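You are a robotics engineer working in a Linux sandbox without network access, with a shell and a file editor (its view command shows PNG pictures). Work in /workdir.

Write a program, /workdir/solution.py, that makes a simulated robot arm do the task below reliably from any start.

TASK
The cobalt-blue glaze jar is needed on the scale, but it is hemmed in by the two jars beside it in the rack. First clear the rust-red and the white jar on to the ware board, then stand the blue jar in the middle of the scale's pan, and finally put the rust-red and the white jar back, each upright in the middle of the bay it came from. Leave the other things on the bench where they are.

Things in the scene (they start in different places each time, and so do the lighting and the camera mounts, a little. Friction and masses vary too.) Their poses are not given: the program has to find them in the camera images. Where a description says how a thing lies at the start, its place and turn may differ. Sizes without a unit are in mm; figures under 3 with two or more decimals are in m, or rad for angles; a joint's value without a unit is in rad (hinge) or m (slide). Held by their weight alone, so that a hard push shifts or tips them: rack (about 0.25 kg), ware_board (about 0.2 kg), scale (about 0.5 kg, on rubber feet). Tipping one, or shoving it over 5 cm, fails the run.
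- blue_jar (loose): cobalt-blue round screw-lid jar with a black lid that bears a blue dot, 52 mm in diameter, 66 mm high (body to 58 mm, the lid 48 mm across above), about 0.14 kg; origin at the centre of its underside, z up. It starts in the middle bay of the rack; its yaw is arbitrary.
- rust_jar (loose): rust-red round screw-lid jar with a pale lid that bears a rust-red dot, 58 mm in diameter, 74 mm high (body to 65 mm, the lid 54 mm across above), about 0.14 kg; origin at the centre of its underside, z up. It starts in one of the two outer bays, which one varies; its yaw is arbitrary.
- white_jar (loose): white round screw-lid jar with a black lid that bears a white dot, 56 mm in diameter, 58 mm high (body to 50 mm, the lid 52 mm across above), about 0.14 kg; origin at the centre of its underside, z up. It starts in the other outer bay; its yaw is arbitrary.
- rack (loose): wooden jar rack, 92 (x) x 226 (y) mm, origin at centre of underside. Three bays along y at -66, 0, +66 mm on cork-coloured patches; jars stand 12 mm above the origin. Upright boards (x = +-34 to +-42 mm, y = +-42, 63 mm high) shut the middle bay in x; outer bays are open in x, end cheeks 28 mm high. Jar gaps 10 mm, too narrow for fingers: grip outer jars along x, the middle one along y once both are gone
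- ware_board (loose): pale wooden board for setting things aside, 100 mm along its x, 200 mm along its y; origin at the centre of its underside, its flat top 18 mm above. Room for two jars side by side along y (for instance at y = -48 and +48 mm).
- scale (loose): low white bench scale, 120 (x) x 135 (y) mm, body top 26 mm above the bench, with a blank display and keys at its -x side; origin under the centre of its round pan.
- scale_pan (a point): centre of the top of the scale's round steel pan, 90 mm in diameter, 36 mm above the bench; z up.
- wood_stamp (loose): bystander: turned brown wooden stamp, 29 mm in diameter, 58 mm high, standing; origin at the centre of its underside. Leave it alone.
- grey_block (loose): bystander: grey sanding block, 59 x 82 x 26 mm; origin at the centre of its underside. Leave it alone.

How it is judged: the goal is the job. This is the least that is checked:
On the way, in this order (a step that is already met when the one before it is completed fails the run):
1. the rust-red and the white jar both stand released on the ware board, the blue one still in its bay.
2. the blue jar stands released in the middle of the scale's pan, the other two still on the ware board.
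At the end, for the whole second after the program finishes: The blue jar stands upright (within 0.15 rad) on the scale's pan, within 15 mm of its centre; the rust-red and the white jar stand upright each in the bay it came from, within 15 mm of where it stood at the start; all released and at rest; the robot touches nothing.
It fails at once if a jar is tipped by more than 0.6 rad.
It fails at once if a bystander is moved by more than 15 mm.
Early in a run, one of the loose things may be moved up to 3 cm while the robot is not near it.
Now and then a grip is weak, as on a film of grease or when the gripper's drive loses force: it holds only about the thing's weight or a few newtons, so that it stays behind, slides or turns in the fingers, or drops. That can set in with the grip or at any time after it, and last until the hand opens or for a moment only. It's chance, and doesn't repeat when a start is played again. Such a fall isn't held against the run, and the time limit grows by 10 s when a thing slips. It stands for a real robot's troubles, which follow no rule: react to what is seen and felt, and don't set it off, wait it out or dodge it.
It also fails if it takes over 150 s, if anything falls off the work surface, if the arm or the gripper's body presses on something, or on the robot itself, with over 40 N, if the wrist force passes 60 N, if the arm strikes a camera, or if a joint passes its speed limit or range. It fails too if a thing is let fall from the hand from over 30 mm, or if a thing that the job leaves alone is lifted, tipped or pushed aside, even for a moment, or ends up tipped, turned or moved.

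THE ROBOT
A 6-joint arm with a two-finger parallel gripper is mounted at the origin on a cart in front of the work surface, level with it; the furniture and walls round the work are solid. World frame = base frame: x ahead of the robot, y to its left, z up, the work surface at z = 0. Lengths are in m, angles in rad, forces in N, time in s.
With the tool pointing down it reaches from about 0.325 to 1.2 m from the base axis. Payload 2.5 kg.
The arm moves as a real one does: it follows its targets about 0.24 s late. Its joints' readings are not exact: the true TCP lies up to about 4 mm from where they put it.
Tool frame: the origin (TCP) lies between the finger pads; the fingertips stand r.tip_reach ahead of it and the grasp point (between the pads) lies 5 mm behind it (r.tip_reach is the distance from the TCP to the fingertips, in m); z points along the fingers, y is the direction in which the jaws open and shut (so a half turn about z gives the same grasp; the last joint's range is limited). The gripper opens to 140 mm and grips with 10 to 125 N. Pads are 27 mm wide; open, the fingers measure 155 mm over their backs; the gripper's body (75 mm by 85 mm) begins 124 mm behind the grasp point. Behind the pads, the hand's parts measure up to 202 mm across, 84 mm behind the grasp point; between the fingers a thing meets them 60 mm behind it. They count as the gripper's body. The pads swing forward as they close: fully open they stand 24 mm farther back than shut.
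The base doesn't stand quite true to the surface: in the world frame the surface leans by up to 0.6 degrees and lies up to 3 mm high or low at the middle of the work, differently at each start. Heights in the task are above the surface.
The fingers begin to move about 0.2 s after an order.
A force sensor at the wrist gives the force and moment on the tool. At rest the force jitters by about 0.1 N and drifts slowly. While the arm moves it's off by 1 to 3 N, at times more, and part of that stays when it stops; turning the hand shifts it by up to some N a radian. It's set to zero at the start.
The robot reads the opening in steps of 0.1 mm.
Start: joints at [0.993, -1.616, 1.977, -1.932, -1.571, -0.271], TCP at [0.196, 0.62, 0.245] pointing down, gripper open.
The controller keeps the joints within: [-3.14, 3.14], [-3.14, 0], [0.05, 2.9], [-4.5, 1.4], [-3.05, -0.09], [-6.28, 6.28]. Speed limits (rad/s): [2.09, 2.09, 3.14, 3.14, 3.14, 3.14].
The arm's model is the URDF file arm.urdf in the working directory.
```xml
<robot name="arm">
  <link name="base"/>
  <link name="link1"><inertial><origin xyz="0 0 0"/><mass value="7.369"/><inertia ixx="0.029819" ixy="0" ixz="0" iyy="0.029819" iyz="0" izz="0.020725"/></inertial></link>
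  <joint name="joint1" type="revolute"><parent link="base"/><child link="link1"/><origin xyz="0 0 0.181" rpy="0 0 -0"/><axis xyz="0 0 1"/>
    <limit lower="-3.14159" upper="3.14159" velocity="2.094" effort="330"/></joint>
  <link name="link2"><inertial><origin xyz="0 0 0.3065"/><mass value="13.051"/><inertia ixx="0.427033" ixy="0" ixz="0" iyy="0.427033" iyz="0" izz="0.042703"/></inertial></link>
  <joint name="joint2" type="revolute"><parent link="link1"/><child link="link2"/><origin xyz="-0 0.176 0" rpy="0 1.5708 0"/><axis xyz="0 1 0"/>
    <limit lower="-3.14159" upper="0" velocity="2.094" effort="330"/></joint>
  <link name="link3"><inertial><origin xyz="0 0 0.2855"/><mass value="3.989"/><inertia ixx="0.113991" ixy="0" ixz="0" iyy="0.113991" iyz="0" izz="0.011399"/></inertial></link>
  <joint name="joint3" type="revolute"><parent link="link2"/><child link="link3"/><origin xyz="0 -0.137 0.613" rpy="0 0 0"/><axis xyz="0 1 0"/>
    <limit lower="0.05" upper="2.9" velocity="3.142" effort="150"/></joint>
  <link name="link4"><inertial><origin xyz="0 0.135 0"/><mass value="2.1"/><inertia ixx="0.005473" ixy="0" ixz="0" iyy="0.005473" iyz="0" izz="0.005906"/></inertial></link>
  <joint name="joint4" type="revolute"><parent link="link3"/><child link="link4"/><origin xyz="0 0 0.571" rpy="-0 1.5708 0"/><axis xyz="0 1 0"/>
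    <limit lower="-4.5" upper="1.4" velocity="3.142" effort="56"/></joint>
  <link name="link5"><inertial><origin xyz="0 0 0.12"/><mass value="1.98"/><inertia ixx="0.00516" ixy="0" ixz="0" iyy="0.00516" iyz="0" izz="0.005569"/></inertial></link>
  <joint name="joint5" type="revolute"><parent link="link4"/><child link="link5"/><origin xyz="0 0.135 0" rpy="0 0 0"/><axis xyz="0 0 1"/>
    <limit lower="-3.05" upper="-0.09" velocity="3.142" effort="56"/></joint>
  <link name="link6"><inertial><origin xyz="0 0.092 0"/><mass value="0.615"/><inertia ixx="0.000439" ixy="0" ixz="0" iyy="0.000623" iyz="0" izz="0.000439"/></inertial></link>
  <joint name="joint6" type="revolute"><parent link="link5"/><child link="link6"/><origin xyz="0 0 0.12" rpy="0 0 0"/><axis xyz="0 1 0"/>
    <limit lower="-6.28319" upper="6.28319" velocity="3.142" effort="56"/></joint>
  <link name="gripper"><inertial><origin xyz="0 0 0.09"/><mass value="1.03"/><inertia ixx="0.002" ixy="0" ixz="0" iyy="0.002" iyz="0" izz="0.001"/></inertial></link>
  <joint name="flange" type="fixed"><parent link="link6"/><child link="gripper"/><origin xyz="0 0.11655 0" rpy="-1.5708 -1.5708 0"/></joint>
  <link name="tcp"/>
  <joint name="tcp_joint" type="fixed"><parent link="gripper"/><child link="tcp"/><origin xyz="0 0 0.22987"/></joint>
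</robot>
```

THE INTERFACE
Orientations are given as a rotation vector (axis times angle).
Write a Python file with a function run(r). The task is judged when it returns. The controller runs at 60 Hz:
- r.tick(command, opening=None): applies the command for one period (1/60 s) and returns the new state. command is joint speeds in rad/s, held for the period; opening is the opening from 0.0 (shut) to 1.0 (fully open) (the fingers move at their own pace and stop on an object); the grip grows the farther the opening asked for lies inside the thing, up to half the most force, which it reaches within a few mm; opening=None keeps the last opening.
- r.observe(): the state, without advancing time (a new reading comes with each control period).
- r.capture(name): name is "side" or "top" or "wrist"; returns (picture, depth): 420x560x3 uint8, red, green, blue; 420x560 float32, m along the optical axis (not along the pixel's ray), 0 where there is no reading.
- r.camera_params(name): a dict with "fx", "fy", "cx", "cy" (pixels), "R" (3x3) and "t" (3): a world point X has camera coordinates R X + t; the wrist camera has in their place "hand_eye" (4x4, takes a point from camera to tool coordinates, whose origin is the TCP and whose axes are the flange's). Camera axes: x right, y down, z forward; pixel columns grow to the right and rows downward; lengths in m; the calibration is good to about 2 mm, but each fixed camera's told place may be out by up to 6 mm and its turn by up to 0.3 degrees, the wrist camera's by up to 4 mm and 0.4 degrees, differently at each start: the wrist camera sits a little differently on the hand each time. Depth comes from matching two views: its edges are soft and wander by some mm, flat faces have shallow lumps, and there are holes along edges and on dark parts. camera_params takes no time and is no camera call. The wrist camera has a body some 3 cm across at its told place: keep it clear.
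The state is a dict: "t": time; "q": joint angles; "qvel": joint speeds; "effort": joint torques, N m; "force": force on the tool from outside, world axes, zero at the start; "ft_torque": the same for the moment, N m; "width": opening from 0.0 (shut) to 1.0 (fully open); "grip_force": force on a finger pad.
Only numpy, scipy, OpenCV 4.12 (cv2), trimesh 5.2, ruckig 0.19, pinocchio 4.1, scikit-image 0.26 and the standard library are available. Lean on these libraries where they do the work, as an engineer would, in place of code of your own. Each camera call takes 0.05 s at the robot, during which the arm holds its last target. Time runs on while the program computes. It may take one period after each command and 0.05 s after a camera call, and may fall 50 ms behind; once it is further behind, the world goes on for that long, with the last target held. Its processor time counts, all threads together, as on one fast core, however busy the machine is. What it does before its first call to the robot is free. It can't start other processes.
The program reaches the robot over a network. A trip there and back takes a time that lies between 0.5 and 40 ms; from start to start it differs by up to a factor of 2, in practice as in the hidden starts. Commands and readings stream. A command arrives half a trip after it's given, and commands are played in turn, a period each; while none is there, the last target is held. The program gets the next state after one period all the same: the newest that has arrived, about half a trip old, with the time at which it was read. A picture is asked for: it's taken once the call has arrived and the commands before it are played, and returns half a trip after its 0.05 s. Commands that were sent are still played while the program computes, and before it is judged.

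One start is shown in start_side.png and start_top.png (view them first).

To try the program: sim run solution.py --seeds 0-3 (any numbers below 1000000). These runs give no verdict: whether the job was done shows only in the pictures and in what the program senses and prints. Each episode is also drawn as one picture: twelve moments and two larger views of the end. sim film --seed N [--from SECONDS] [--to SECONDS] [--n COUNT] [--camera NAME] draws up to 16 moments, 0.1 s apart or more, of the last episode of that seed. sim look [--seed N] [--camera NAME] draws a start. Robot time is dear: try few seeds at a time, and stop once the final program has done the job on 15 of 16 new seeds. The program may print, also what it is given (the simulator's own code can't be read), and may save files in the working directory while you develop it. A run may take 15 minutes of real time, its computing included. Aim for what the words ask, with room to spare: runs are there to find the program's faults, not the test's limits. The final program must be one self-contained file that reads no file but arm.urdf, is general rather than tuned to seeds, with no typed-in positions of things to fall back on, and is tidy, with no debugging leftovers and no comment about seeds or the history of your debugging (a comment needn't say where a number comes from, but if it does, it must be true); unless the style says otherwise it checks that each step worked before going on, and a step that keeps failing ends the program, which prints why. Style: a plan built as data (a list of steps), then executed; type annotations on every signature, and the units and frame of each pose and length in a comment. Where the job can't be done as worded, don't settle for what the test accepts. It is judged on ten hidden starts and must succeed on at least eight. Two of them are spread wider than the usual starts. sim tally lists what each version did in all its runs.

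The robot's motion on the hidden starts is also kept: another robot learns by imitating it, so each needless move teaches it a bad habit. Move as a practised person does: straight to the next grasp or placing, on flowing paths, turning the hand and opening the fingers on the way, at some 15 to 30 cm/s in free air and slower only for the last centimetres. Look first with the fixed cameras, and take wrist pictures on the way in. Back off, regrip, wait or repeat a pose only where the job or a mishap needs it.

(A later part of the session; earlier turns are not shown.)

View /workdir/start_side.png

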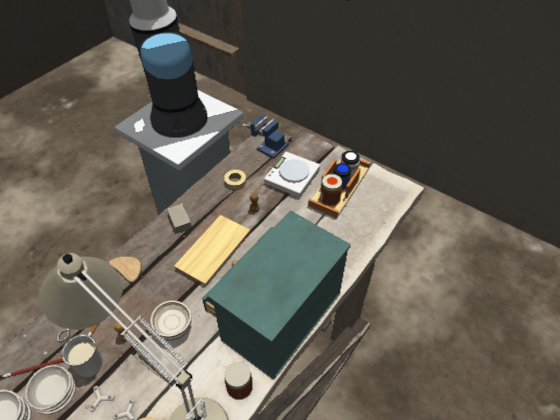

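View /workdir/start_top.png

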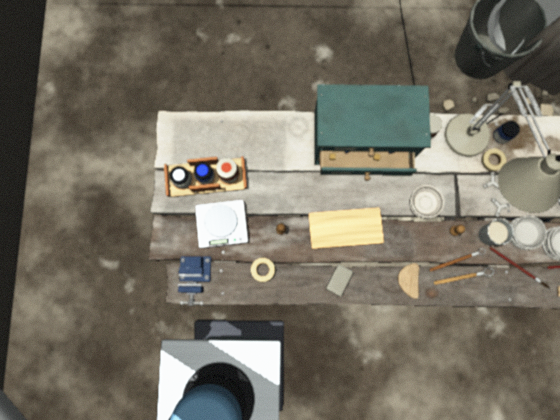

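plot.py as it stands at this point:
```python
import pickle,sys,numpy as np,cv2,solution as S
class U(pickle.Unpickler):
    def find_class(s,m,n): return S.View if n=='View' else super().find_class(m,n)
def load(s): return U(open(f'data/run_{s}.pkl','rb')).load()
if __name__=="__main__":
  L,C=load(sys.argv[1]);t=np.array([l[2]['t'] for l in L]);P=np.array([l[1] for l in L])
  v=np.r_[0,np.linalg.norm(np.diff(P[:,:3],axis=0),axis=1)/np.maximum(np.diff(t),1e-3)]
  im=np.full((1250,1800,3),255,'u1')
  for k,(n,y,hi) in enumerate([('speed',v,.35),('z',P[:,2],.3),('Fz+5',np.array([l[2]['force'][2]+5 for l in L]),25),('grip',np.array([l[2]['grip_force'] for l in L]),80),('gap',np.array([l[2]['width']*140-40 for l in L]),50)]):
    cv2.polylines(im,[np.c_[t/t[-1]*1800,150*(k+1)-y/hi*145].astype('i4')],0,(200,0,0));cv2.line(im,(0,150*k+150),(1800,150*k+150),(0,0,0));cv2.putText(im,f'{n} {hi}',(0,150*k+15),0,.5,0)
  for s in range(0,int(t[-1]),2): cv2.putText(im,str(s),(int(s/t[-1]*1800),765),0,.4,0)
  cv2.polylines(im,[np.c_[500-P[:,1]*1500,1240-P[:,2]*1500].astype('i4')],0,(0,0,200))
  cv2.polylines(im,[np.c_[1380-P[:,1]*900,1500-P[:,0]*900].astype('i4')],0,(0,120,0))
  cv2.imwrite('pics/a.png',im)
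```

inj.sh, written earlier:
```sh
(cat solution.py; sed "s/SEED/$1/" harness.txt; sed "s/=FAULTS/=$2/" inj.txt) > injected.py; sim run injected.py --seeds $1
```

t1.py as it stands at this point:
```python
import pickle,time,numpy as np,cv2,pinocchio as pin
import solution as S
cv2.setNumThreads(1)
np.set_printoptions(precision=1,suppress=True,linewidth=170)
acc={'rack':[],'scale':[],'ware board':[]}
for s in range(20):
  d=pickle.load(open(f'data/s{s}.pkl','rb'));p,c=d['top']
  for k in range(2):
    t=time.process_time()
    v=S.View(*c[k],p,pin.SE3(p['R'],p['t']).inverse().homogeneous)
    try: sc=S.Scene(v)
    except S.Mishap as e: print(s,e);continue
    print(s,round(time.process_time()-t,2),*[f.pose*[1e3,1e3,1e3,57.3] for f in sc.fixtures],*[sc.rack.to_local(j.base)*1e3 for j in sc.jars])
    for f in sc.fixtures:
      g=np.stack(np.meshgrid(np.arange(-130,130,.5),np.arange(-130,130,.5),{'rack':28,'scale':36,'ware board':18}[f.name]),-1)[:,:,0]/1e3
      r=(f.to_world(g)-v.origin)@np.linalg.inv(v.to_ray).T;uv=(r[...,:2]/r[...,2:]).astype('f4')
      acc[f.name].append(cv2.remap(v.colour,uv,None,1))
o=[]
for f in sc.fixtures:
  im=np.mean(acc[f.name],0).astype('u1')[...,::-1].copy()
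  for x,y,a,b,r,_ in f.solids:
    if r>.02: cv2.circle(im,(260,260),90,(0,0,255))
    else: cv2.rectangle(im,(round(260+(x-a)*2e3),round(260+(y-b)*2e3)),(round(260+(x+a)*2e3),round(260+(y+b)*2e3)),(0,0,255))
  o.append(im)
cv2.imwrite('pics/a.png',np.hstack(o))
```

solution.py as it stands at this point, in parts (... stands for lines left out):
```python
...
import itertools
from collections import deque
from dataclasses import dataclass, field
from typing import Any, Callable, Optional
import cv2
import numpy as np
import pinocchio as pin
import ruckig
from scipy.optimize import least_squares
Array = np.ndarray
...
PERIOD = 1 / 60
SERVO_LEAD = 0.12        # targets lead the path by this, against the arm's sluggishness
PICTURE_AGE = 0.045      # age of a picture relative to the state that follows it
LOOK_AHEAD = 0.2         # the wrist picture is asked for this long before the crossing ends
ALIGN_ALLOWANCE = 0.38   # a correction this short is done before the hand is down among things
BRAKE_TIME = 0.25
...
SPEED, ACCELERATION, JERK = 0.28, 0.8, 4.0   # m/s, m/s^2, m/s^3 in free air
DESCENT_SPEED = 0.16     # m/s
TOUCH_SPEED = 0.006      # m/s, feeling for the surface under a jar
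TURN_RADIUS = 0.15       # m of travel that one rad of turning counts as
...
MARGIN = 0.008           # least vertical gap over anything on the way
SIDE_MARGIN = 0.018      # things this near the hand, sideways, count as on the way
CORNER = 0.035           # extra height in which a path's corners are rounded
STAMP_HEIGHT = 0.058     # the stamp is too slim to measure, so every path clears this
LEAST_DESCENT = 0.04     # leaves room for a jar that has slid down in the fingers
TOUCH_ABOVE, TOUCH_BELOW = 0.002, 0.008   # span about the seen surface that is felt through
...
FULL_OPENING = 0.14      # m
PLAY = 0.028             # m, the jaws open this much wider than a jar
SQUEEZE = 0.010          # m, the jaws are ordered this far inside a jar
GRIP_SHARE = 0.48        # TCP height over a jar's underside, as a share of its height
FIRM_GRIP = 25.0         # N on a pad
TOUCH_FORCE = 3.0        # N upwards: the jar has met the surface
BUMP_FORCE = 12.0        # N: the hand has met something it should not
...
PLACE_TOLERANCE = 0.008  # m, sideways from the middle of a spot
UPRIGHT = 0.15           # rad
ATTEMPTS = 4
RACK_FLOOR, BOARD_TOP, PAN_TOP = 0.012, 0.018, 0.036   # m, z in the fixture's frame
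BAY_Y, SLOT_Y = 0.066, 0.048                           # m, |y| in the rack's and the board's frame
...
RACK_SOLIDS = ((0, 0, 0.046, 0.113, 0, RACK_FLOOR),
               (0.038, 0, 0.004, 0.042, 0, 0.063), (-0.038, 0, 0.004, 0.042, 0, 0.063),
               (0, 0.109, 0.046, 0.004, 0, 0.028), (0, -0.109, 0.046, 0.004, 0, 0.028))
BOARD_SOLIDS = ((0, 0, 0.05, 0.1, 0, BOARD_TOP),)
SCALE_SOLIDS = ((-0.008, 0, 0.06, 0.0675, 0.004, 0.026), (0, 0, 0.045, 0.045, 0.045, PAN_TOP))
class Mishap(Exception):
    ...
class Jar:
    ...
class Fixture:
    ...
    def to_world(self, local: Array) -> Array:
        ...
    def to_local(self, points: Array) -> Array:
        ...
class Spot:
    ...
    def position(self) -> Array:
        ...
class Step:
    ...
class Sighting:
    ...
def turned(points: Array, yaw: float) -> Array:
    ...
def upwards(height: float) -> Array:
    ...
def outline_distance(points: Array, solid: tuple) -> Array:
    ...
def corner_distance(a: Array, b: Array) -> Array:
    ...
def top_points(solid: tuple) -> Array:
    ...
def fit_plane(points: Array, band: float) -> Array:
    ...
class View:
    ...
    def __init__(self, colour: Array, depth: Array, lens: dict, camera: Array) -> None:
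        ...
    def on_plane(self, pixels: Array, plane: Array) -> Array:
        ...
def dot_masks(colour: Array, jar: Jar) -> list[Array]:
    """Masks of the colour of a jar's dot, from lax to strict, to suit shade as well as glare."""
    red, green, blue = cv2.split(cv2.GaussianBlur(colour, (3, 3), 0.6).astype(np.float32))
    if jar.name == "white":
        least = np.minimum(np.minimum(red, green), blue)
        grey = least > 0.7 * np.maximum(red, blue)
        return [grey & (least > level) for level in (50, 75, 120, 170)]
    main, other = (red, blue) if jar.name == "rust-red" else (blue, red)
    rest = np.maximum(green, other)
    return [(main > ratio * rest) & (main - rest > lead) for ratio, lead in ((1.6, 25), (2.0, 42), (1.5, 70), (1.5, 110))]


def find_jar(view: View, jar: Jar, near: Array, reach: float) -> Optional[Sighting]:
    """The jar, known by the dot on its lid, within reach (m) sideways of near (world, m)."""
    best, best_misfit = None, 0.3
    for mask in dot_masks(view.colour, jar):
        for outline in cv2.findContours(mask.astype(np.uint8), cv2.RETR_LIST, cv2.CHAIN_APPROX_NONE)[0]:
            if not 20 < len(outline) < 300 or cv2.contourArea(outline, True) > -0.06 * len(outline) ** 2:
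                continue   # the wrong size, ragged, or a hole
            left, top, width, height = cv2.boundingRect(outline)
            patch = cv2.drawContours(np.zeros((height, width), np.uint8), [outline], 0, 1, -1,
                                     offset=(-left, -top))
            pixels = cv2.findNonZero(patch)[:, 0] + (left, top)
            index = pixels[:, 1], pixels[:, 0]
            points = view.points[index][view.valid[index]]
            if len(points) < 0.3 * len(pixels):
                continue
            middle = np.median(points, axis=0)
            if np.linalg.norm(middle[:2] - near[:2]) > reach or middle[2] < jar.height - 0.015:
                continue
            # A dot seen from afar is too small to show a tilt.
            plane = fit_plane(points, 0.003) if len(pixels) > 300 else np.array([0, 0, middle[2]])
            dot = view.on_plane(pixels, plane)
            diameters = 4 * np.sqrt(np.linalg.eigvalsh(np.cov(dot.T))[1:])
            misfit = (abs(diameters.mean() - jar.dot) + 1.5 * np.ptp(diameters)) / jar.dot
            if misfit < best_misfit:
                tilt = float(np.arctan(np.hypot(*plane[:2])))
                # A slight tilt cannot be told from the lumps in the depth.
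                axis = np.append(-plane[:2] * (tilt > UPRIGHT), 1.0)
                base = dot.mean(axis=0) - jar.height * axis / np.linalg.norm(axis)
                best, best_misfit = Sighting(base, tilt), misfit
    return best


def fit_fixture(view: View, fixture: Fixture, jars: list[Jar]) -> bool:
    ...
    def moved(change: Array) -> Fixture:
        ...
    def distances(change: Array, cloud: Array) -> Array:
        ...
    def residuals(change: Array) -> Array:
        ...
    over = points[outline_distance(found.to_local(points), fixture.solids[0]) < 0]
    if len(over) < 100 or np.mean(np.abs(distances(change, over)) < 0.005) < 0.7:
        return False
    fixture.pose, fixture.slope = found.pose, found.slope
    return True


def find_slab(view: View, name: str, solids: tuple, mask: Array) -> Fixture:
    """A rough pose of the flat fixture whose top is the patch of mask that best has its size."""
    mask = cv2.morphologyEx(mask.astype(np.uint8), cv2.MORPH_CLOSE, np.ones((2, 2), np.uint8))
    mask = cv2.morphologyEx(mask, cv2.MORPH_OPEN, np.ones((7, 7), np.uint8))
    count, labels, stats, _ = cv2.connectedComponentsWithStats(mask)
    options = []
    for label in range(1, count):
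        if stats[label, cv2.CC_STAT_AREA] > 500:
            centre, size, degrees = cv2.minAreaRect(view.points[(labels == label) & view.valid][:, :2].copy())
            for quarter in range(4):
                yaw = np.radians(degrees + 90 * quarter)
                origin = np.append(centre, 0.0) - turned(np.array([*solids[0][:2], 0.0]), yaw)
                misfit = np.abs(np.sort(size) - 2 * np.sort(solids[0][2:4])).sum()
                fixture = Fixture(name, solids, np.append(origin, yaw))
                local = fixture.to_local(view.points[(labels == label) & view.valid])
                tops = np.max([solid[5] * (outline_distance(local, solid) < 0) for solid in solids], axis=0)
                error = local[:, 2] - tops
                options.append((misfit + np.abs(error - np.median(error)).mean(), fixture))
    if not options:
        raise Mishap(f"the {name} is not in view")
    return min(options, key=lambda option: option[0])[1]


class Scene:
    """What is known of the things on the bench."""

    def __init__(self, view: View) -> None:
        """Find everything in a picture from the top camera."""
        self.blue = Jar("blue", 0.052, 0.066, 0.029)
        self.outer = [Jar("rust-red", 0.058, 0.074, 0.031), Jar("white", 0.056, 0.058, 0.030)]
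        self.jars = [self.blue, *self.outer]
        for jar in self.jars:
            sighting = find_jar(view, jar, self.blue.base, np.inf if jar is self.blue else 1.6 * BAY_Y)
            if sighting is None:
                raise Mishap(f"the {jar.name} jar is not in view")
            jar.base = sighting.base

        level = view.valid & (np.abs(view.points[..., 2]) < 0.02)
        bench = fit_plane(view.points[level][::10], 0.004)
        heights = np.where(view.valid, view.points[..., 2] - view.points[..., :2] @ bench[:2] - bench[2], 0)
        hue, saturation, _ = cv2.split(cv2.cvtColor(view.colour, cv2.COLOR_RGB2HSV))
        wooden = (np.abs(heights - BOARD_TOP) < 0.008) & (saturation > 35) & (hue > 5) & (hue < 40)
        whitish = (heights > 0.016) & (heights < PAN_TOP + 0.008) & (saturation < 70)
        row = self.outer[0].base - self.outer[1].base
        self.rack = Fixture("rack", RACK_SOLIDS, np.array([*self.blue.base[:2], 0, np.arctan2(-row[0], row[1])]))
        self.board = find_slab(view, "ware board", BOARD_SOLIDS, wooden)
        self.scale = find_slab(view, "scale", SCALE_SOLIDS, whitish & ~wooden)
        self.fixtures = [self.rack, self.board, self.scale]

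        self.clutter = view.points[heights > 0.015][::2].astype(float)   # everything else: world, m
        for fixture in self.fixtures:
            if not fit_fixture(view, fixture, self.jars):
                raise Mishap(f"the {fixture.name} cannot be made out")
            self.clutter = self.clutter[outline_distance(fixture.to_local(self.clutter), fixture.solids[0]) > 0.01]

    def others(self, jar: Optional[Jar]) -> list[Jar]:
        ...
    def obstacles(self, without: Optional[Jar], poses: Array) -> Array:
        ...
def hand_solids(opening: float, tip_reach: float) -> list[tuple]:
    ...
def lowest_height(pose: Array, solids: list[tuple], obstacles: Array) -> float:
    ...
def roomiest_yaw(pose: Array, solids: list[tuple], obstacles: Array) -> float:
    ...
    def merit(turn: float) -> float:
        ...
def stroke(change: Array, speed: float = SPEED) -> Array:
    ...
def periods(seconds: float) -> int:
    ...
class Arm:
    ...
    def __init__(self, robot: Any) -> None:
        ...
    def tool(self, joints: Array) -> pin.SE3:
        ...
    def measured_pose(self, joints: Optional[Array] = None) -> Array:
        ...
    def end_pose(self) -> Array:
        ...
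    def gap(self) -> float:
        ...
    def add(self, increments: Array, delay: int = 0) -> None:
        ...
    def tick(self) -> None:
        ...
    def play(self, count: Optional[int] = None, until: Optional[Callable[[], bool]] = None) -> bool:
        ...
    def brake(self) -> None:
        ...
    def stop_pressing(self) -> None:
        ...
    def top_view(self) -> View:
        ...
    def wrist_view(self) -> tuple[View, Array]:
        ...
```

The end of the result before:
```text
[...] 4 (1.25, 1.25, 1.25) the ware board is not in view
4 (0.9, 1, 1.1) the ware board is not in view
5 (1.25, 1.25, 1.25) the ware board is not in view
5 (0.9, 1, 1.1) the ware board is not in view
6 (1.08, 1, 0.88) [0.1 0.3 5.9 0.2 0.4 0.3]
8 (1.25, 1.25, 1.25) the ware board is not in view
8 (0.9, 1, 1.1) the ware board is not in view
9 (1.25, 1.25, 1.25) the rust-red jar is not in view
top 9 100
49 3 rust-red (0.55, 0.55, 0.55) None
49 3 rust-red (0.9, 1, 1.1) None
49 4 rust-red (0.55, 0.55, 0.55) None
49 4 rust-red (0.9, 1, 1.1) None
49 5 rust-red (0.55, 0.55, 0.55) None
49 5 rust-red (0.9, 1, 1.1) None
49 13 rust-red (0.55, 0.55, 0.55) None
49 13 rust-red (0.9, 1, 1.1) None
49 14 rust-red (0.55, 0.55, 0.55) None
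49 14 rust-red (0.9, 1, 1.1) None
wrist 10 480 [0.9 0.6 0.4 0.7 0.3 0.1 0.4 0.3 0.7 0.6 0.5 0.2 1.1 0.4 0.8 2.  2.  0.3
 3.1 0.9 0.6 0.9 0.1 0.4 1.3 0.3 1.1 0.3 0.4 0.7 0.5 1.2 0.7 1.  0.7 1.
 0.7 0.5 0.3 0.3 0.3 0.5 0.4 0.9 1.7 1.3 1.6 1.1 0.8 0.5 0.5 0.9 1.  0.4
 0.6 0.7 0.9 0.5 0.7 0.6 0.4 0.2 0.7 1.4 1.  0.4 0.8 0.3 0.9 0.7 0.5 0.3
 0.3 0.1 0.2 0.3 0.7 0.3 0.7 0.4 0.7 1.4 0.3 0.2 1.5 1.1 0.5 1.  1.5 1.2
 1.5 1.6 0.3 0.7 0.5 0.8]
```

```bash
cd /workdir; python3 - <<'E'
from plot import *
J=[S.Jar("blue",.052,.066),S.Jar("rust-red",.058,.074),S.Jar("white",.056,.058)]
rows=[]
for s in (41,42,43,44,45,46,48,49):
  L,C=load(s);r=[]
  for i,(t,d,p) in enumerate(C):
    v=S.View.__new__(S.View);v.__dict__=d;v.points=v.points.astype('f4')
    j,x=[(j,x) for j in J if (x:=S.find_jar(v,j,p,.04))][0]
    q=np.linalg.solve(v.to_ray,x.base+[0,0,j.height]-v.origin);u,w=(q[:2]/q[2]).astype(int)
    r.append(v.colour[w-55:w+55,u-55:u+55,::-1])
    if i in(1,4,7):print(s,j.name,v.colour[w+8:w+14,u-3:u+3].mean((0,1)).round(),end=' ')
  print();rows.append(np.hstack(r))
cv2.imwrite('pics/a.png',np.vstack(rows))
s=open('solution.py').read()
a=s.index("def find_slab");b=s.index("class Scene")
s=s[:a]+'''def broad_patches(view: View, mask: Array) -> list[Array]:
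    """The points (world, m) of each broad, connected patch of a mask."""
    mask = cv2.morphologyEx(mask.astype(np.uint8), cv2.MORPH_OPEN, np.ones((7, 7), np.uint8))
    count, labels, stats, _ = cv2.connectedComponentsWithStats(mask)
    usable = view.valid & (np.abs(view.points[..., 2]) < 0.06)
    return [view.points[(labels == label) & usable] for label in range(1, count)
            if stats[label, cv2.CC_STAT_AREA] > 500]


def find_slab(view: View, name: str, solids: tuple, masks: list[Array]) -> Fixture:
    """A rough pose of a flat fixture, from the patch in any of the masks that best has its shape."""
    options = []
    for patch in (patch for mask in masks for patch in broad_patches(view, mask)):
        centre, size, degrees = cv2.minAreaRect(patch[:, :2].copy())
        misfit = np.abs(np.sort(size) - 2 * np.sort(solids[0][2:4])).sum()
        for yaw in np.radians(degrees + np.arange(0, 360, 90)):
            origin = np.append(centre, 0.0) - turned(np.array([*solids[0][:2], 0.0]), yaw)
            fixture = Fixture(name, solids, np.append(origin, yaw))
            local = fixture.to_local(patch)
            error = local[:, 2] - np.max([solid[5] * (outline_distance(local, solid) < 0) for solid in solids], axis=0)
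            options.append((misfit + 20 * np.abs(error - np.median(error)).mean(), fixture))
    if not options:
        raise Mishap(f"the {name} is not in view")
    return min(options, key=lambda option: option[0])[1]


'''+s[b:]
a=s.index("        hue, saturation");b=s.index("        row = self.outer")
s=s[:a]+'''        smooth = cv2.medianBlur(heights.astype(np.float32), 5)
        board_high, scale_high = (smooth > 0.010) & (smooth < 0.024), (smooth > 0.019) & (smooth < 0.044)
        _, saturation, brightness = cv2.split(cv2.cvtColor(cv2.medianBlur(view.colour, 3), cv2.COLOR_RGB2HSV))
        bright, tinted = brightness > 0.8 * np.percentile(brightness[level], 95), saturation > 40
'''+s[b:]
s=s.replace("BOARD_SOLIDS, wooden)","BOARD_SOLIDS, [board_high, board_high & tinted])").replace("whitish & ~wooden)","[scale_high, scale_high & bright, scale_high & ~tinted])")
s=s.replace('''    return [(main > ratio * rest) & (main - rest > lead) for ratio, lead in ((1.6, 25), (2.0, 42), (1.5, 70), (1.5, 110))]''','''    levels = ((1.6, 10), (1.6, 25), (2.0, 42), (1.25, 55), (1.5, 70), (1.5, 110))
    return [(main > ratio * rest) & (main - rest > lead) for ratio, lead in levels]''').replace("(50, 75, 120, 170)","(35, 50, 75, 120, 170, 215)")
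open('solution.py','w').write(s)
E
export OMP_NUM_THREADS=1; python3 t3.py | cut -c1-100; python3 t1.py | cut -c1-95 | awk 'NR%2'
```

View /workdir/pics/a.png

```text
41 white [153. 154. 148.] 41 rust-red [101.  38.  18.] 41 blue [ 19.  38. 121.] 
42 rust-red [102.  52.  38.] 42 white [145. 147. 141.] 42 blue [ 78. 111. 244.] 
43 white [241. 240. 237.] 43 rust-red [194.  74.  40.] 43 blue [ 20.  40. 129.] 
44 white [253. 253. 251.] 44 rust-red [206.  73.  37.] 44 blue [ 41.  82. 244.] 
45 white [252. 252. 249.] 45 rust-red [183.  62.  29.] 45 blue [ 39.  76. 236.] 
46 rust-red [105.  53.  36.] 46 white [150. 147. 139.] 46 blue [ 44.  44. 113.] 
48 rust-red [164.  55.  26.] 48 white [246. 247. 247.] 48 blue [ 62. 102. 248.] 
49 white [139. 135. 127.] 49 rust-red [99. 57. 44.] 49 blue [ 49.  50. 116.] 
9 (0.9, 1, 1.1) [0.  6.  0.2 0.  0.3 0.5]
top 1 100
49 3 rust-red (0.9, 1, 1.1) None
49 4 rust-red (0.9, 1, 1.1) None
49 5 rust-red (0.9, 1, 1.1) None
49 13 rust-red (0.9, 1, 1.1) None
49 14 rust-red (0.9, 1, 1.1) None
wrist 5 480 [0.9 0.6 0.4 0.7 0.3 0.1 0.4 0.3 0.7 0.6 0.5 0.2 1.1 0.4 0.8 2.  2.  0.3
 3.1 0.9 0.6 0.9 0.1 0.4 1.3 0.3 1.1 0.3 0.4 0.7 0.5 1.2 0.7 1.  0.7 1.
 0.7 0.5 0.3 0.3 0.3 0.5 0.4 0.9 1.7 1.3 1.6 1.1 0.8 0.5 0.5 0.9 1.  0.4
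 0.6 0.7 0.9 0.5 0.7 0.6 0.4 0.2 0.7 1.4 1.  0.4 0.8 0.3 0.9 0.7 0.5 0.3
 0.3 0.1 0.2 0.3 0.7 0.3 0.7 0.4 0.7 1.4 0.3 0.2 1.5 1.1 0.5 1.  1.5 1.2
 1.5 1.6 0.3 0.7 0.5 0.8]
0 0.11 [639.2  -1.2   5.4  -8.7] [ 492.5 -268.2    1.7    3.7] [479.6   8.5   2.6 348.3] [-3.  
1 0.12 [ 654.4  -59.1    4.1 -168.2] [ 496.6 -323.6   -1.   179.4] [481.1   4.7   0.4   1.6] [-
2 0.1 [697.  -84.7   6.5 -18.9] [ 384.  -371.8    4.   171.1] [551.   70.2   6.3 349.6] [ 0.7 -
3 0.11 [ 696.4  -38.2   12.1 -171.6] [ 441.1 -360.3    6.2  174.2] [545.4 -45.7   7.7   3.4] [ 
4 0.09 [590.3   9.2   1.2  -3.8] [ 510.6 -349.8    1.7  173.6] [461.2  75.1   1.1   2.1] [-0.3 
5 0.1 [ 591.8 -109.     0.9  163.9] [503.6  95.5   1.6 171.9] [ 379.3 -286.1   -2.2  353.8] [ 1
6 0.1 [708.7 -50.4   7.1   3.9] [509.4  87.    3.2 177. ] [ 410.2 -270.5    2.6    6.4] [-0.4  
7 0.11 [678.5 -64.    3.6 -13.9] [ 506.5 -290.4   -3.1    6.3] [536.8  35.9   1.2 354.6] [-3.4 
8 0.1 [677.9 -46.1   7.5   4.1] [459.3  52.2   6.1 178.6] [ 357.8 -287.9    5.8  357.6] [0.3 0.
9 0.12 [688.8 -30.8   6.    7.2] [497.4 107.9   4.3   6.3] [ 461.2 -315.1    7.4  348.9] [-2.  
10 0.1 [688.3 -54.6   2.   -6.2] [ 500.4 -317.2   -1.2    5.4] [496.8  16.9   4.5 355.6] [1.1 0
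11 0.1 [615.4  51.4  -3.7 -12.4] [477.4  74.2  -7.4 173.2] [ 446.6 -297.2   -6.1  358.8] [-1.9 
12 0.1 [586.3 -63.7   3.2 -11.6] [ 441.1 -379.4    1.1  171.9] [465.2  55.5  -0.    1.3] [-3.  
13 0.1 [646.8  -3.3   0.3 -12.1] [ 490.4 -281.    -1.7  171.6] [485.5   9.6  -1.7   7.2] [ 0.2 
14 0.1 [ 673.   -58.4    6.  -177.2] [457.3  87.5   1.9   3.3] [ 520.5 -372.3    4.6  353.3] [2
15 0.12 [642.3 -19.5   5.2  -7.3] [479.8   2.5   0.7 177.4] [ 404.3 -291.4   -0.5    6.5] [-0.4
16 0.1 [645.4  10.5   7.8   5.8] [ 480.  -318.9    8.1    4.4] [511.3  57.7   4.9   5.4] [2.  2
17 0.1 [691.2 -68.1   5.   -9.9] [538.8  18.4   1.5   1.1] [ 477.6 -303.2    0.2    0.2] [ 0.8 
18 0.09 [685.8 -76.1   6.6 -23.4] [527.9 -22.6   2.    1.2] [ 528.5 -382.5    1.1    5.7] [ 0.9
19 0.1 [677.5 -76.2   0.3 151.3] [464.9  -0.1  -6.6   1.8] [ 518.6 -280.1   -7.7  358. ] [2.5 2
```

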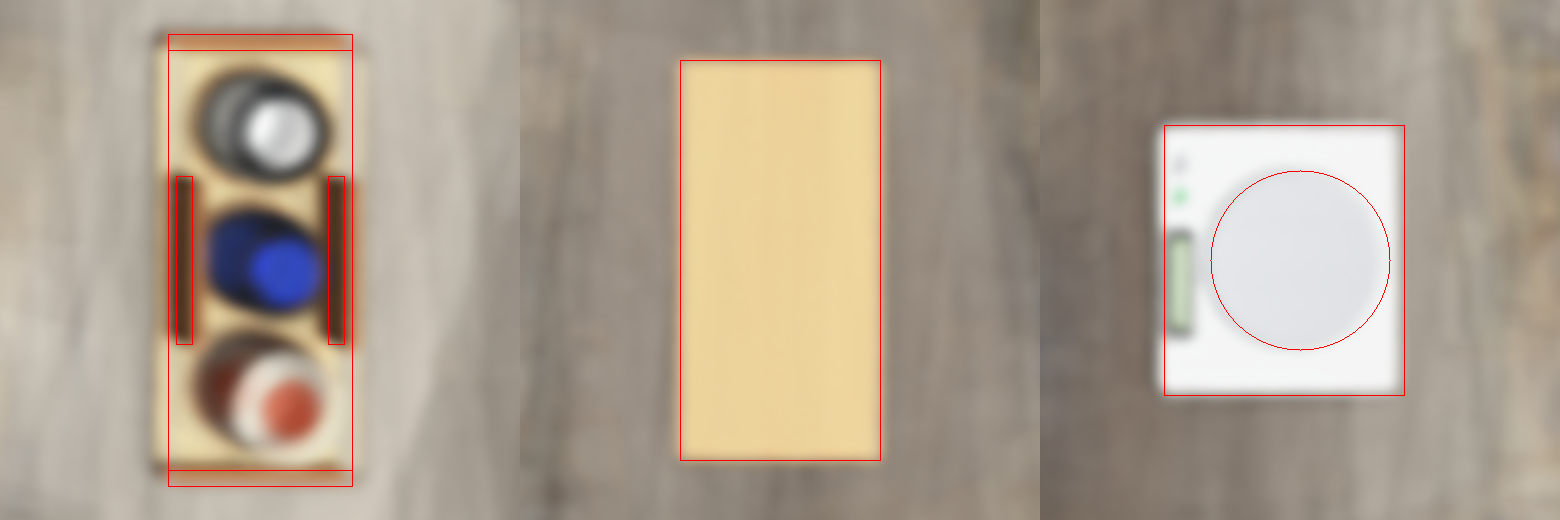

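```bash
cd /workdir; sed -i 's/((1.6, 10), (1.6, 25)/((1.3, 12), (1.6, 22)/; s/jar.height - 0.015/jar.height - 0.009/' solution.py; OMP_NUM_THREADS=1 python3 t3.py | cut -c1-60 | head -5
cp inj.txt inj0.txt
python3 - <<'E'
s=open('inj.txt').read()
s=s.replace("        return s.r.tick(c,o)","        return s.mask(s.r.tick(c,o))\n    def observe(s): return s.mask(s.r.observe())\n    def mask(s,st):\n        if s.on and s.n in s.F and s.F[s.n][1]==0 and st['t']-s.t0>=s.F[s.n][0]: st=dict(st,grip_force=min(3,st['grip_force']))\n        return st")
open('inj.txt','w').write(s)
E
rm data/run_40.pkl; bash inj.sh 32 "{1:(.3,0),3:(0,0),5:(0.05,.6),7:(.15,.06),9:(1.85,.4)}"
```

```bash
cd /workdir; sed -n 1,400p solution.py; awk 'length>120{print FNR": "length}' solution.py
```

```text
9 (0.9, 1, 1.1) [0.  6.  0.2 0.  0.2 0.5]
top 1 100
wrist 0 480 [0.9 0.6 0.4 0.7 0.3 0.1 0.4 0.3 0.7 0.6 0.5 0.2
 3.1 0.9 0.6 0.9 0.1 0.4 1.3 0.3 1.1 0.3 0.4 0.7 0.5 1.2 0.7
 0.7 0.5 0.3 0.3 0.3 0.5 0.4 0.9 1.7 1.3 1.6 1.1 0.8 0.5 0.5
seed 32: ran (43.69 s, 0.44 s of it while the program computed)
  peaks (forces smoothed over 0.04 s; joint_speed as a share of its limit): {'wrist_N': 13.64, 'joint_speed': 0.5}
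  printed:
         corr [  0.4  -7.4 -59.7   0.3] yaw 84
      4.5 s: rust-red jar: the grip gave way on lifting
         corr [  0.6  -0.7 -36.6   0. ] yaw 84
         corr [  0.1   0.1 -60.6   0.2] yaw 85
         corr [-10.2 -36.7 -67.1   0.3] yaw 93
         hold [ -0.    0.7 -36. ] err [0.2 0.4 1.2] touch 1.1 F 11.0
     11.8 s: the rust-red jar stands on the ware board
         corr [  0.7  -0.7 -73.6  -0.5] yaw 84
     14.4 s: white jar: the grip gave way on lifting
         corr [ -0.7   0.  -52.4   0.3] yaw 84
         corr [ -0.3   2.4 -67.2  -0.6] yaw 93
         hold [  0.3   0.6 -28.2] err [-0.1 -0.1  1.2] touch 1.1 F 12.0
     20.2 s: the white jar stands on the ware board
         corr [  2.3   0.6 -55.7  -0.3] yaw 174
     23.2 s: blue jar: the grip gave way on lifting
         corr [ -0.1   0.1 -56.5   0.4] yaw 174
         corr [ -0.3 -11.8 -33.2   0. ] yaw 174
         hold [  0.    0.5 -32. ] err [0.4 0.9 1.1] touch 1.0 F 8.7
     29.8 s: the blue jar stands on the scale's pan
         corr [ -0.8   3.4 -79.4   0.8] yaw 93
         corr [  0.8   4.7 -46.7  -0.1] yaw 84
         hold [ -1.8   0.6 -38.2] err [-0.5 -0.3  1. ] touch 0.9 F 9.2
     35.8 s: the white jar stands in its bay
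         corr [ -2.6  -0.5 -60.1  -0.2] yaw 93
         corr [  1.   -0.7 -55.7  -0.2] yaw 84
         hold [ -0.4   0.6 -36.5] err [ 0.3 -0.1  1.1] touch 1.0 F 9.1
     41.1 s: the rust-red jar stands in its bay
    done
seed 32 drawn, picture: /workdir/pics/film_42_32.png
1 run
```

```text
"""Clear two jars from a rack, stand the third on a scale, and put the two back.

Units are m, rad, N and s throughout.  Frames:
  world    the robot's base: x ahead, y left, z up, the bench near z = 0;
  fixture  that of the rack, the ware board or the scale, as the task defines it;
  hand     origin at the TCP, x towards the wrist camera, y along the jaws, z up.
The tool always points down, so a "pose" is (x, y, z, yaw): the TCP in the world
frame (m) and the heading of the hand's x axis about the world's z (rad).
"""
import functools
import itertools
from collections import deque
from dataclasses import dataclass, field
from typing import Any, Callable, Optional

import cv2
import numpy as np
import pinocchio as pin
import ruckig
from scipy.optimize import least_squares

Array = np.ndarray

# Timing (s)
PERIOD = 1 / 60
SERVO_LEAD = 0.12        # targets lead the path by this, against the arm's sluggishness
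PICTURE_AGE = 0.05       # age of a picture relative to the state that follows it
LOOK_AHEAD = 0.2         # the wrist picture is asked for this long before the crossing ends
ALIGN_ALLOWANCE = 0.38   # a correction this short is done before the hand is down among things
BRAKE_TIME = 0.25
GRIP_LEAD = 0.22         # the slow-starting jaws are ordered shut this long before the descent ends
JAW_TIMEOUT = 1.0

# Motion limits
SPEED, ACCELERATION, JERK = 0.27, 0.8, 4.0   # m/s, m/s^2, m/s^3 in free air
VERTICAL_SPEED = 0.18    # m/s
TOUCH_SPEED = 0.006      # m/s, feeling for the surface under a jar
TURN_RADIUS = 0.15       # m of travel that one rad of turning counts as
LEAST_YAW = np.pi / 4    # rad, world; of two like grasps, the one within half a turn above this is used

# Routes
BOWS = (0.0, 0.025, -0.025, 0.05, -0.05, 0.08, -0.08, 0.12, -0.12)   # m, sideways from the straight line
ROUTE_SHARES = np.linspace(0, 1, 21)   # where along a route the clearance is checked
CLIMB_COST = 2.0         # m of detour that 1 m of height is worth
LEAST_REACH = 0.36       # m from the base's axis

# Heights and clearances (m)
MARGIN = 0.008           # least vertical gap over anything on the way
SIDE_MARGIN = 0.018      # things this near the hand, sideways, count as on the way
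AMPLE_ROOM = 0.009       # sideways, round the open hand at a jar
CORNER = 0.035           # extra height in which a path's corners are rounded
STAMP_HEIGHT = 0.058     # the stamp is too slim to measure, so every path clears this
LEAST_DESCENT = 0.04     # leaves room for a jar that has slid down in the fingers
TOUCH_ABOVE, TOUCH_BELOW = 0.0025, 0.006  # span about the seen surface that is felt through

# Gripper
FULL_OPENING = 0.14      # m
WORK_OPENING = 0.084     # m, between the jaws as they pass over a jar
CLOSING_SPEED = 0.11     # m/s
SQUEEZE = 0.010          # m, the jaws are ordered this far inside a jar
GRIP_SHARE = 0.48        # TCP height over a jar's underside, as a share of its height
FIRM_GRIP = 25.0         # N on a pad
TOUCH_FORCE = 3.0        # N upwards: the jar has met the surface
BUMP_FORCE = 12.0        # N: the hand has met something it should not

# Checks
PLACE_TOLERANCE = 0.008  # m from the middle of a spot, as seen on letting go
FINAL_TOLERANCE = 0.012  # m, the same as seen later from elsewhere
HEIGHT_TOLERANCE = 0.004 # m between where a surface is seen and where it is felt
UPRIGHT = 0.08           # rad, a jar that seems to lean less counts as upright
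SLIDE_LIMIT = 0.012      # m that a jar may sink in the fingers and still count as well held
ATTEMPTS = 5

RACK_FLOOR, BOARD_TOP, PAN_TOP = 0.012, 0.018, 0.036   # m, z in the fixture's frame
BAY_Y, SLOT_Y = 0.066, 0.048                           # m, |y| in the rack's and the board's frame
DOT_DIAMETER = 0.030                                   # m, of the dot on each lid

# Solids that stand on a fixture's z = 0, in its frame (m):
# (centre x, centre y, half size x, half size y, corner radius, top z)
RACK_SOLIDS = ((0, 0, 0.046, 0.113, 0, RACK_FLOOR),
               (0.038, 0, 0.004, 0.042, 0, 0.063), (-0.038, 0, 0.004, 0.042, 0, 0.063),
               (0, 0.109, 0.046, 0.004, 0, 0.028), (0, -0.109, 0.046, 0.004, 0, 0.028))
BOARD_SOLIDS = ((0, 0, 0.05, 0.1, 0, BOARD_TOP),)
SCALE_SOLIDS = ((-0.008, 0, 0.06, 0.0675, 0.004, 0.026), (0, 0, 0.045, 0.045, 0.045, PAN_TOP))


class Mishap(Exception):
    """A step went wrong; the message says how."""


@dataclass(eq=False)
class Jar:
    name: str
    diameter: float   # m
    height: float     # m
    base: Array = field(default_factory=lambda: np.zeros(3))   # centre of underside, world, m
    axis: Array = field(default_factory=lambda: np.eye(3)[2])  # unit vector towards the lid, world

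    def lean(self) -> float:
        """Its angle from upright (rad)."""
        return float(np.arccos(self.axis[2]))


@dataclass(eq=False)
class Fixture:
    name: str
    solids: tuple
    pose: Array       # origin (world, m) and yaw (rad)
    slope: Array = field(default_factory=lambda: np.zeros(2))  # rise along its x and y, m/m

    def to_world(self, local: Array) -> Array:
        """Points from the fixture's frame to the world's (m)."""
        points = turned(local, self.pose[3]) + self.pose[:3]
        points[..., 2] += local[..., :2] @ self.slope
        return points

    def to_local(self, points: Array) -> Array:
        """Points from the world's frame to the fixture's (m)."""
        local = turned(points - self.pose[:3], -self.pose[3])
        local[..., 2] -= local[..., :2] @ self.slope
        return local


@dataclass(frozen=True)
class Spot:
    """A place for a jar to stand."""
    name: str
    fixture: Fixture
    y: float               # m, fixture frame (x is 0)
    z: float               # m, fixture frame
    yaw: Optional[float]   # rad, the hand's yaw in the fixture frame; None if any will do

    def position(self) -> Array:
        """The middle of the spot (world, m)."""
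        return self.fixture.to_world(np.array([0.0, self.y, self.z]))

    def hand_yaw(self) -> Optional[float]:
        """The yaw (world, rad) that the hand should have here, if it matters."""
        return None if self.yaw is None else self.fixture.pose[3] + self.yaw


@dataclass(frozen=True)
class Step:
    """One entry of the plan: carry a jar from one spot to another."""
    jar: Jar
    source: Spot
    target: Spot


@dataclass(frozen=True)
class Sighting:
    base: Array   # centre of the jar's underside, world, m
    axis: Array   # unit vector towards the lid, world


# ------------------------------------------------------------------ geometry

def turned(points: Array, yaw: float) -> Array:
    """Points (m) turned by yaw (rad) about the z axis of their frame."""
    return points @ pin.rpy.rpyToMatrix(0.0, 0.0, float(yaw)).T


def upwards(height: float) -> Array:
    """The change of pose that raises the TCP by height (m, world)."""
    return np.array([0.0, 0.0, height, 0.0])


def outline_distance(points: Array, solid: tuple) -> Array:
    """Signed sideways distance (m) from a solid's outline to points in its frame (m)."""
    x, y, half_x, half_y, radius, _ = solid
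    dx = np.abs(points[:, 0] - x) - half_x + radius
    dy = np.abs(points[:, 1] - y) - half_y + radius
    return corner_distance(dx, dy) - radius


def corner_distance(a: Array, b: Array) -> Array:
    """Signed distance (m) from a right-angled corner, given those from its two faces (m)."""
    return np.sqrt(np.maximum(a, 0) ** 2 + np.maximum(b, 0) ** 2) + np.minimum(np.maximum(a, b), 0)


@functools.cache
def top_points(solid: tuple) -> Array:
    """Points about 8 mm apart on the top of a solid (m, in its frame)."""
    x, y, half_x, half_y, _, top = solid
    xs, ys = (np.linspace(-half, half, 2 * int(half / 0.008) + 3) for half in (half_x, half_y))
    points = np.stack(np.meshgrid(x + xs, y + ys, top), -1).reshape(-1, 3)
    return points[outline_distance(points, solid) < 0.002]


def fit_plane(points: Array, band: float) -> Array:
    """(a, b, c) of the plane z = a x + b y + c on which most points (m) lie to within band (m)."""
    terms = np.c_[points[:, :2], np.ones(len(points))]
    plane = np.array([0.0, 0.0, np.median(points[:, 2])])
    for _ in range(4):
        error = np.abs(terms @ plane - points[:, 2])
        near = error <= max(band, np.median(error))
        plane = np.linalg.lstsq(terms[near], points[near, 2], rcond=None)[0]
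    return plane


# ---------------------------------------------------------------- perception

class View:
    """One colour and depth picture, with every pixel placed in the world."""

    def __init__(self, colour: Array, depth: Array, lens: dict, camera: Array) -> None:
        """depth is in m; camera (4x4) takes camera coordinates to the world's (m)."""
        self.colour, self.valid = colour, depth > 0
        self.origin = camera[:3, 3]   # world, m
        intrinsic = np.array([[lens["fx"], 0, lens["cx"]], [0, lens["fy"], lens["cy"]], [0, 0, 1]])
        self.to_ray = camera[:3, :3] @ np.linalg.inv(intrinsic)
        rows, columns = np.indices(depth.shape, dtype=np.float32)
        self.points = cv2.transform(cv2.merge([columns * depth, rows * depth, depth]),
                                    np.c_[self.to_ray, self.origin])   # world, m

    def on_plane(self, pixels: Array, plane: Array) -> Array:
        """Where the rays of pixels (column, row) meet a plane from fit_plane (world, m)."""
        rays = np.c_[pixels, np.ones(len(pixels))] @ self.to_ray.T
        normal = np.array([-plane[0], -plane[1], 1.0])
        return self.origin + rays * ((plane[2] - normal @ self.origin) / (rays @ normal))[:, None]


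def dot_masks(colour: Array, jar: Jar) -> list[Array]:
    """Masks of the colour of a jar's dot, from lax to strict, to suit shade as well as glare."""
    red, green, blue = cv2.split(cv2.GaussianBlur(colour, (3, 3), 0.6).astype(np.float32))
    if jar.name == "white":
        least = np.minimum(np.minimum(red, green), blue)
        grey = least > 0.7 * np.maximum(red, blue)
        return [grey & (least > level) for level in (35, 50, 75, 120, 170, 215)]
    main, other = (red, blue) if jar.name == "rust-red" else (blue, red)
    rest = np.maximum(green, other)
    levels = ((1.3, 12), (1.6, 22), (2.0, 42), (1.25, 55), (1.5, 70), (1.5, 110))
    return [(main > ratio * rest) & (main - rest > lead) for ratio, lead in levels]


def find_jar(view: View, jar: Jar, near: Array, reach: float) -> Optional[Sighting]:
    """The jar, known by the dot on its lid, within reach (m) sideways of near (world, m)."""
    span = np.array([reach + DOT_DIAMETER, reach + DOT_DIAMETER, 0.2])
    centre = np.array([near[0], near[1], jar.height - 0.009 + span[2]])
    column, row, columns, rows = cv2.boundingRect(cv2.inRange(view.points, centre - span, centre + span) * view.valid)
    if not columns:
        return None
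    best, best_misfit = None, 0.3
    for mask in dot_masks(view.colour[row:row + rows, column:column + columns], jar):
        outlines, _ = cv2.findContours(mask.astype(np.uint8), cv2.RETR_LIST, cv2.CHAIN_APPROX_NONE, offset=(column, row))
        for outline in outlines:
            if not 20 < len(outline) < 300 or cv2.contourArea(outline, True) > -0.06 * len(outline) ** 2:
                continue   # the wrong size, ragged, or a hole
            left, top, width, height = cv2.boundingRect(outline)
            patch = cv2.drawContours(np.zeros((height, width), np.uint8), [outline], 0, 1, -1,
                                     offset=(-left, -top))
            pixels = cv2.findNonZero(patch)[:, 0] + (left, top)
            index = pixels[:, 1], pixels[:, 0]
            points = view.points[index][view.valid[index]]
            if len(points) < 0.3 * len(pixels):
                continue
            middle = np.median(points, axis=0)
            if np.linalg.norm(middle[:2] - near[:2]) > reach or middle[2] < jar.height - 0.009:
                continue
            # A dot seen from afar is too small to show a tilt.
            plane = fit_plane(points, 0.003) if len(pixels) > 300 else np.array([0, 0, middle[2]])
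            dot = view.on_plane(pixels, plane)
            diameters = 4 * np.sqrt(np.linalg.eigvalsh(np.cov(dot.T))[1:])
            misfit = (abs(diameters.mean() - DOT_DIAMETER) + 1.5 * np.ptp(diameters)) / DOT_DIAMETER
            if misfit < best_misfit:
                axis = np.append(-plane[:2] * (np.hypot(*plane[:2]) > UPRIGHT), 1.0)
                axis /= np.linalg.norm(axis)
                best, best_misfit = Sighting(dot.mean(axis=0) - jar.height * axis, axis), misfit
    return best


def fit_fixture(view: View, fixture: Fixture, jars: list[Jar]) -> bool:
    """Fit the fixture's shape to the depth near its last pose; False if it is not seen there."""
    centre, span = np.array([*fixture.pose[:2], 0.025]), np.array([0.17, 0.17, 0.05])
    index = np.flatnonzero(cv2.inRange(view.points, centre - span, centre + span) * view.valid)
    points = view.points.reshape(-1, 3)[np.random.default_rng(0).permutation(index)[:15000]].astype(float)
    points = points[outline_distance(fixture.to_local(points), fixture.solids[0]) < 0.04][:3000]
    for jar in jars:
        points = points[np.linalg.norm(points[:, :2] - jar.base[:2], axis=1) > jar.diameter / 2 + 0.004]
    if len(points) < 500:
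        return False

    def moved(change: Array) -> Fixture:
        """change: of the pose (world; m, rad), then the slope (m/m) and the bench's z (fixture, m)."""
        return Fixture(fixture.name, fixture.solids, fixture.pose + change[:4], change[4:6])

    def distances(change: Array, cloud: Array) -> Array:
        """Signed distances (m) of cloud (world, m) from the moved fixture and the bench."""
        local = moved(change).to_local(cloud)
        return np.min([local[:, 2] - change[6]]
                      + [corner_distance(outline_distance(local, solid), local[:, 2] - solid[5])
                         for solid in fixture.solids], axis=0)

    def residuals(change: Array) -> Array:
        """The distances (m), and a weak pull that keeps what the view does not show."""
        return np.append(distances(change, points), 0.05 * change)

    rise = np.median(distances(np.zeros(7), points))
    shifts = np.linspace(-0.036, 0.036, 9)   # m, world
    start = min((np.array([x, y, rise, 0, 0, 0, 0]) for x, y in itertools.product(shifts, shifts)),
                key=lambda c: np.minimum(np.abs(distances(c, points[:700])), 0.008).sum() + np.hypot(*c[:2]))
    change = least_squares(residuals, start, loss="cauchy", f_scale=0.002, max_nfev=15, ftol=1e-3,
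                           x_scale=[1, 1, 1, 10, 10, 10, 1]).x
    found = moved(change)
    over = points[outline_distance(found.to_local(points), fixture.solids[0]) < 0]
    plausible = abs(change[3]) < 0.5 and abs(change[6]) < 0.01 and len(over) > 100
    if not plausible or np.mean(np.abs(distances(change, over)) < 0.005) < 0.7:
        return False
    fixture.pose, fixture.slope = found.pose, found.slope
    return True


def broad_patches(view: View, mask: Array) -> list[Array]:
    """The points (world, m) of each broad, connected patch of a mask."""
    mask = cv2.morphologyEx(mask.astype(np.uint8), cv2.MORPH_OPEN, np.ones((7, 7), np.uint8))
    count, labels, stats, _ = cv2.connectedComponentsWithStats(mask)
    usable = view.valid & (np.abs(view.points[..., 2]) < 0.06)
    return [view.points[(labels == label) & usable] for label in range(1, count)
            if stats[label, cv2.CC_STAT_AREA] > 500]


def find_slab(view: View, name: str, solids: tuple, masks: list[Array]) -> Fixture:
    """A rough pose of a flat fixture, from the patch in any of the masks that best has its shape."""
    options = []
    for patch in (patch for mask in masks for patch in broad_patches(view, mask)):
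        centre, size, degrees = cv2.minAreaRect(patch[:, :2].copy())
        misfit = np.abs(np.sort(size) - 2 * np.sort(solids[0][2:4])).sum()
        for yaw in np.radians(degrees + np.arange(0, 360, 90)):
            origin = np.append(centre, 0.0) - turned(np.array([*solids[0][:2], 0.0]), yaw)
            fixture = Fixture(name, solids, np.append(origin, yaw))
            local = fixture.to_local(patch)
            error = local[:, 2] - np.max([solid[5] * (outline_distance(local, solid) < 0) for solid in solids], axis=0)
            options.append((misfit + 20 * np.abs(error - np.median(error)).mean(), fixture))
    if not options:
        raise Mishap(f"the {name} is not in view")
    return min(options, key=lambda option: option[0])[1]


class Scene:
    """What is known of the things on the bench."""

    def __init__(self, view: View) -> None:
        """Find everything in a picture from the top camera."""
        self.blue = Jar("blue", 0.052, 0.066)
        self.outer = [Jar("rust-red", 0.058, 0.074), Jar("white", 0.056, 0.058)]
        self.jars = [self.blue, *self.outer]
        for jar in self.jars:
            sighting = find_jar(view, jar, self.blue.base, 1.2 if jar is self.blue else 1.6 * BAY_Y)
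            if sighting is None:
                raise Mishap(f"the {jar.name} jar is not in view")
            jar.base = sighting.base

        level = view.valid & (np.abs(view.points[..., 2]) < 0.02)
        bench = fit_plane(view.points[level][::10], 0.004)
        heights = np.where(view.valid, view.points[..., 2] - view.points[..., :2] @ bench[:2] - bench[2], 0)
        smooth = cv2.medianBlur(heights.astype(np.float32), 5)
        board_high, scale_high = (smooth > 0.010) & (smooth < 0.024), (smooth > 0.019) & (smooth < 0.044)
        _, saturation, brightness = cv2.split(cv2.cvtColor(cv2.medianBlur(view.colour, 3), cv2.COLOR_RGB2HSV))
        bright, tinted = brightness > 0.8 * np.percentile(brightness[level], 95), saturation > 40
        row = self.outer[0].base - self.outer[1].base
        self.rack = Fixture("rack", RACK_SOLIDS, np.array([*self.blue.base[:2], 0, np.arctan2(-row[0], row[1])]))
        self.board = find_slab(view, "ware board", BOARD_SOLIDS, [board_high, board_high & tinted])
        self.scale = find_slab(view, "scale", SCALE_SOLIDS, [scale_high, scale_high & bright, scale_high & ~tinted])
        self.fixtures = [self.rack, self.board, self.scale]

        raised = view.points[heights > 0.015].astype(float)
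        raised = raised[np.argsort(-raised[:, 2])]
        cells = np.floor(raised[:, :2] / 0.007) @ [1, 10000]
        self.clutter = raised[np.unique(cells, return_index=True)[1]]   # tops of all other things: world, m
        for fixture in self.fixtures:
            if not fit_fixture(view, fixture, self.jars):
                raise Mishap(f"the {fixture.name} cannot be made out")
            self.clutter = self.clutter[outline_distance(fixture.to_local(self.clutter), fixture.solids[0]) > 0.01]

    def others(self, jar: Optional[Jar]) -> list[Jar]:
        return [other for other in self.jars if other is not jar]

    def refit(self, view: View, fixture: Fixture, unseen: list[Jar]) -> None:
        """Update a fixture's pose if the view shows it; unseen jars that stand on it move with it."""
        riders = {jar: fixture.to_local(jar.base) for jar in unseen}
        if fit_fixture(view, fixture, self.jars):
            for jar, local in riders.items():
                if outline_distance(local[None], fixture.solids[0])[0] < 0:
                    jar.base = fixture.to_world(local)

    def obstacles(self, without: Optional[Jar], poses: Array) -> Array:
        """Points (world, m) on the tops of the things that the hand could meet at or between poses."""
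        parts = [self.clutter]
        parts += [fixture.to_world(top_points(solid)) for fixture in self.fixtures for solid in fixture.solids]
        parts += [jar.base + top_points((0, 0, *[jar.diameter / 2] * 3, jar.height)) for jar in self.others(without)]
        points = np.concatenate(parts)
        low, high = poses[:, :2].min(axis=0) - 0.13, poses[:, :2].max(axis=0) + 0.13
        return points[np.all((points[:, :2] > low) & (points[:, :2] < high), axis=1)]


# ----------------------------------------------------------------- clearance

def hand_solids(opening: float, tip_reach: float) -> list[tuple]:
    """Pads, knuckles, body and camera (hand frame, m) at an opening (m); the last entry is the lowest z."""
    return [(0, 0, 0.014, opening / 2 + 0.011, 0, -tip_reach),
245: 121
```

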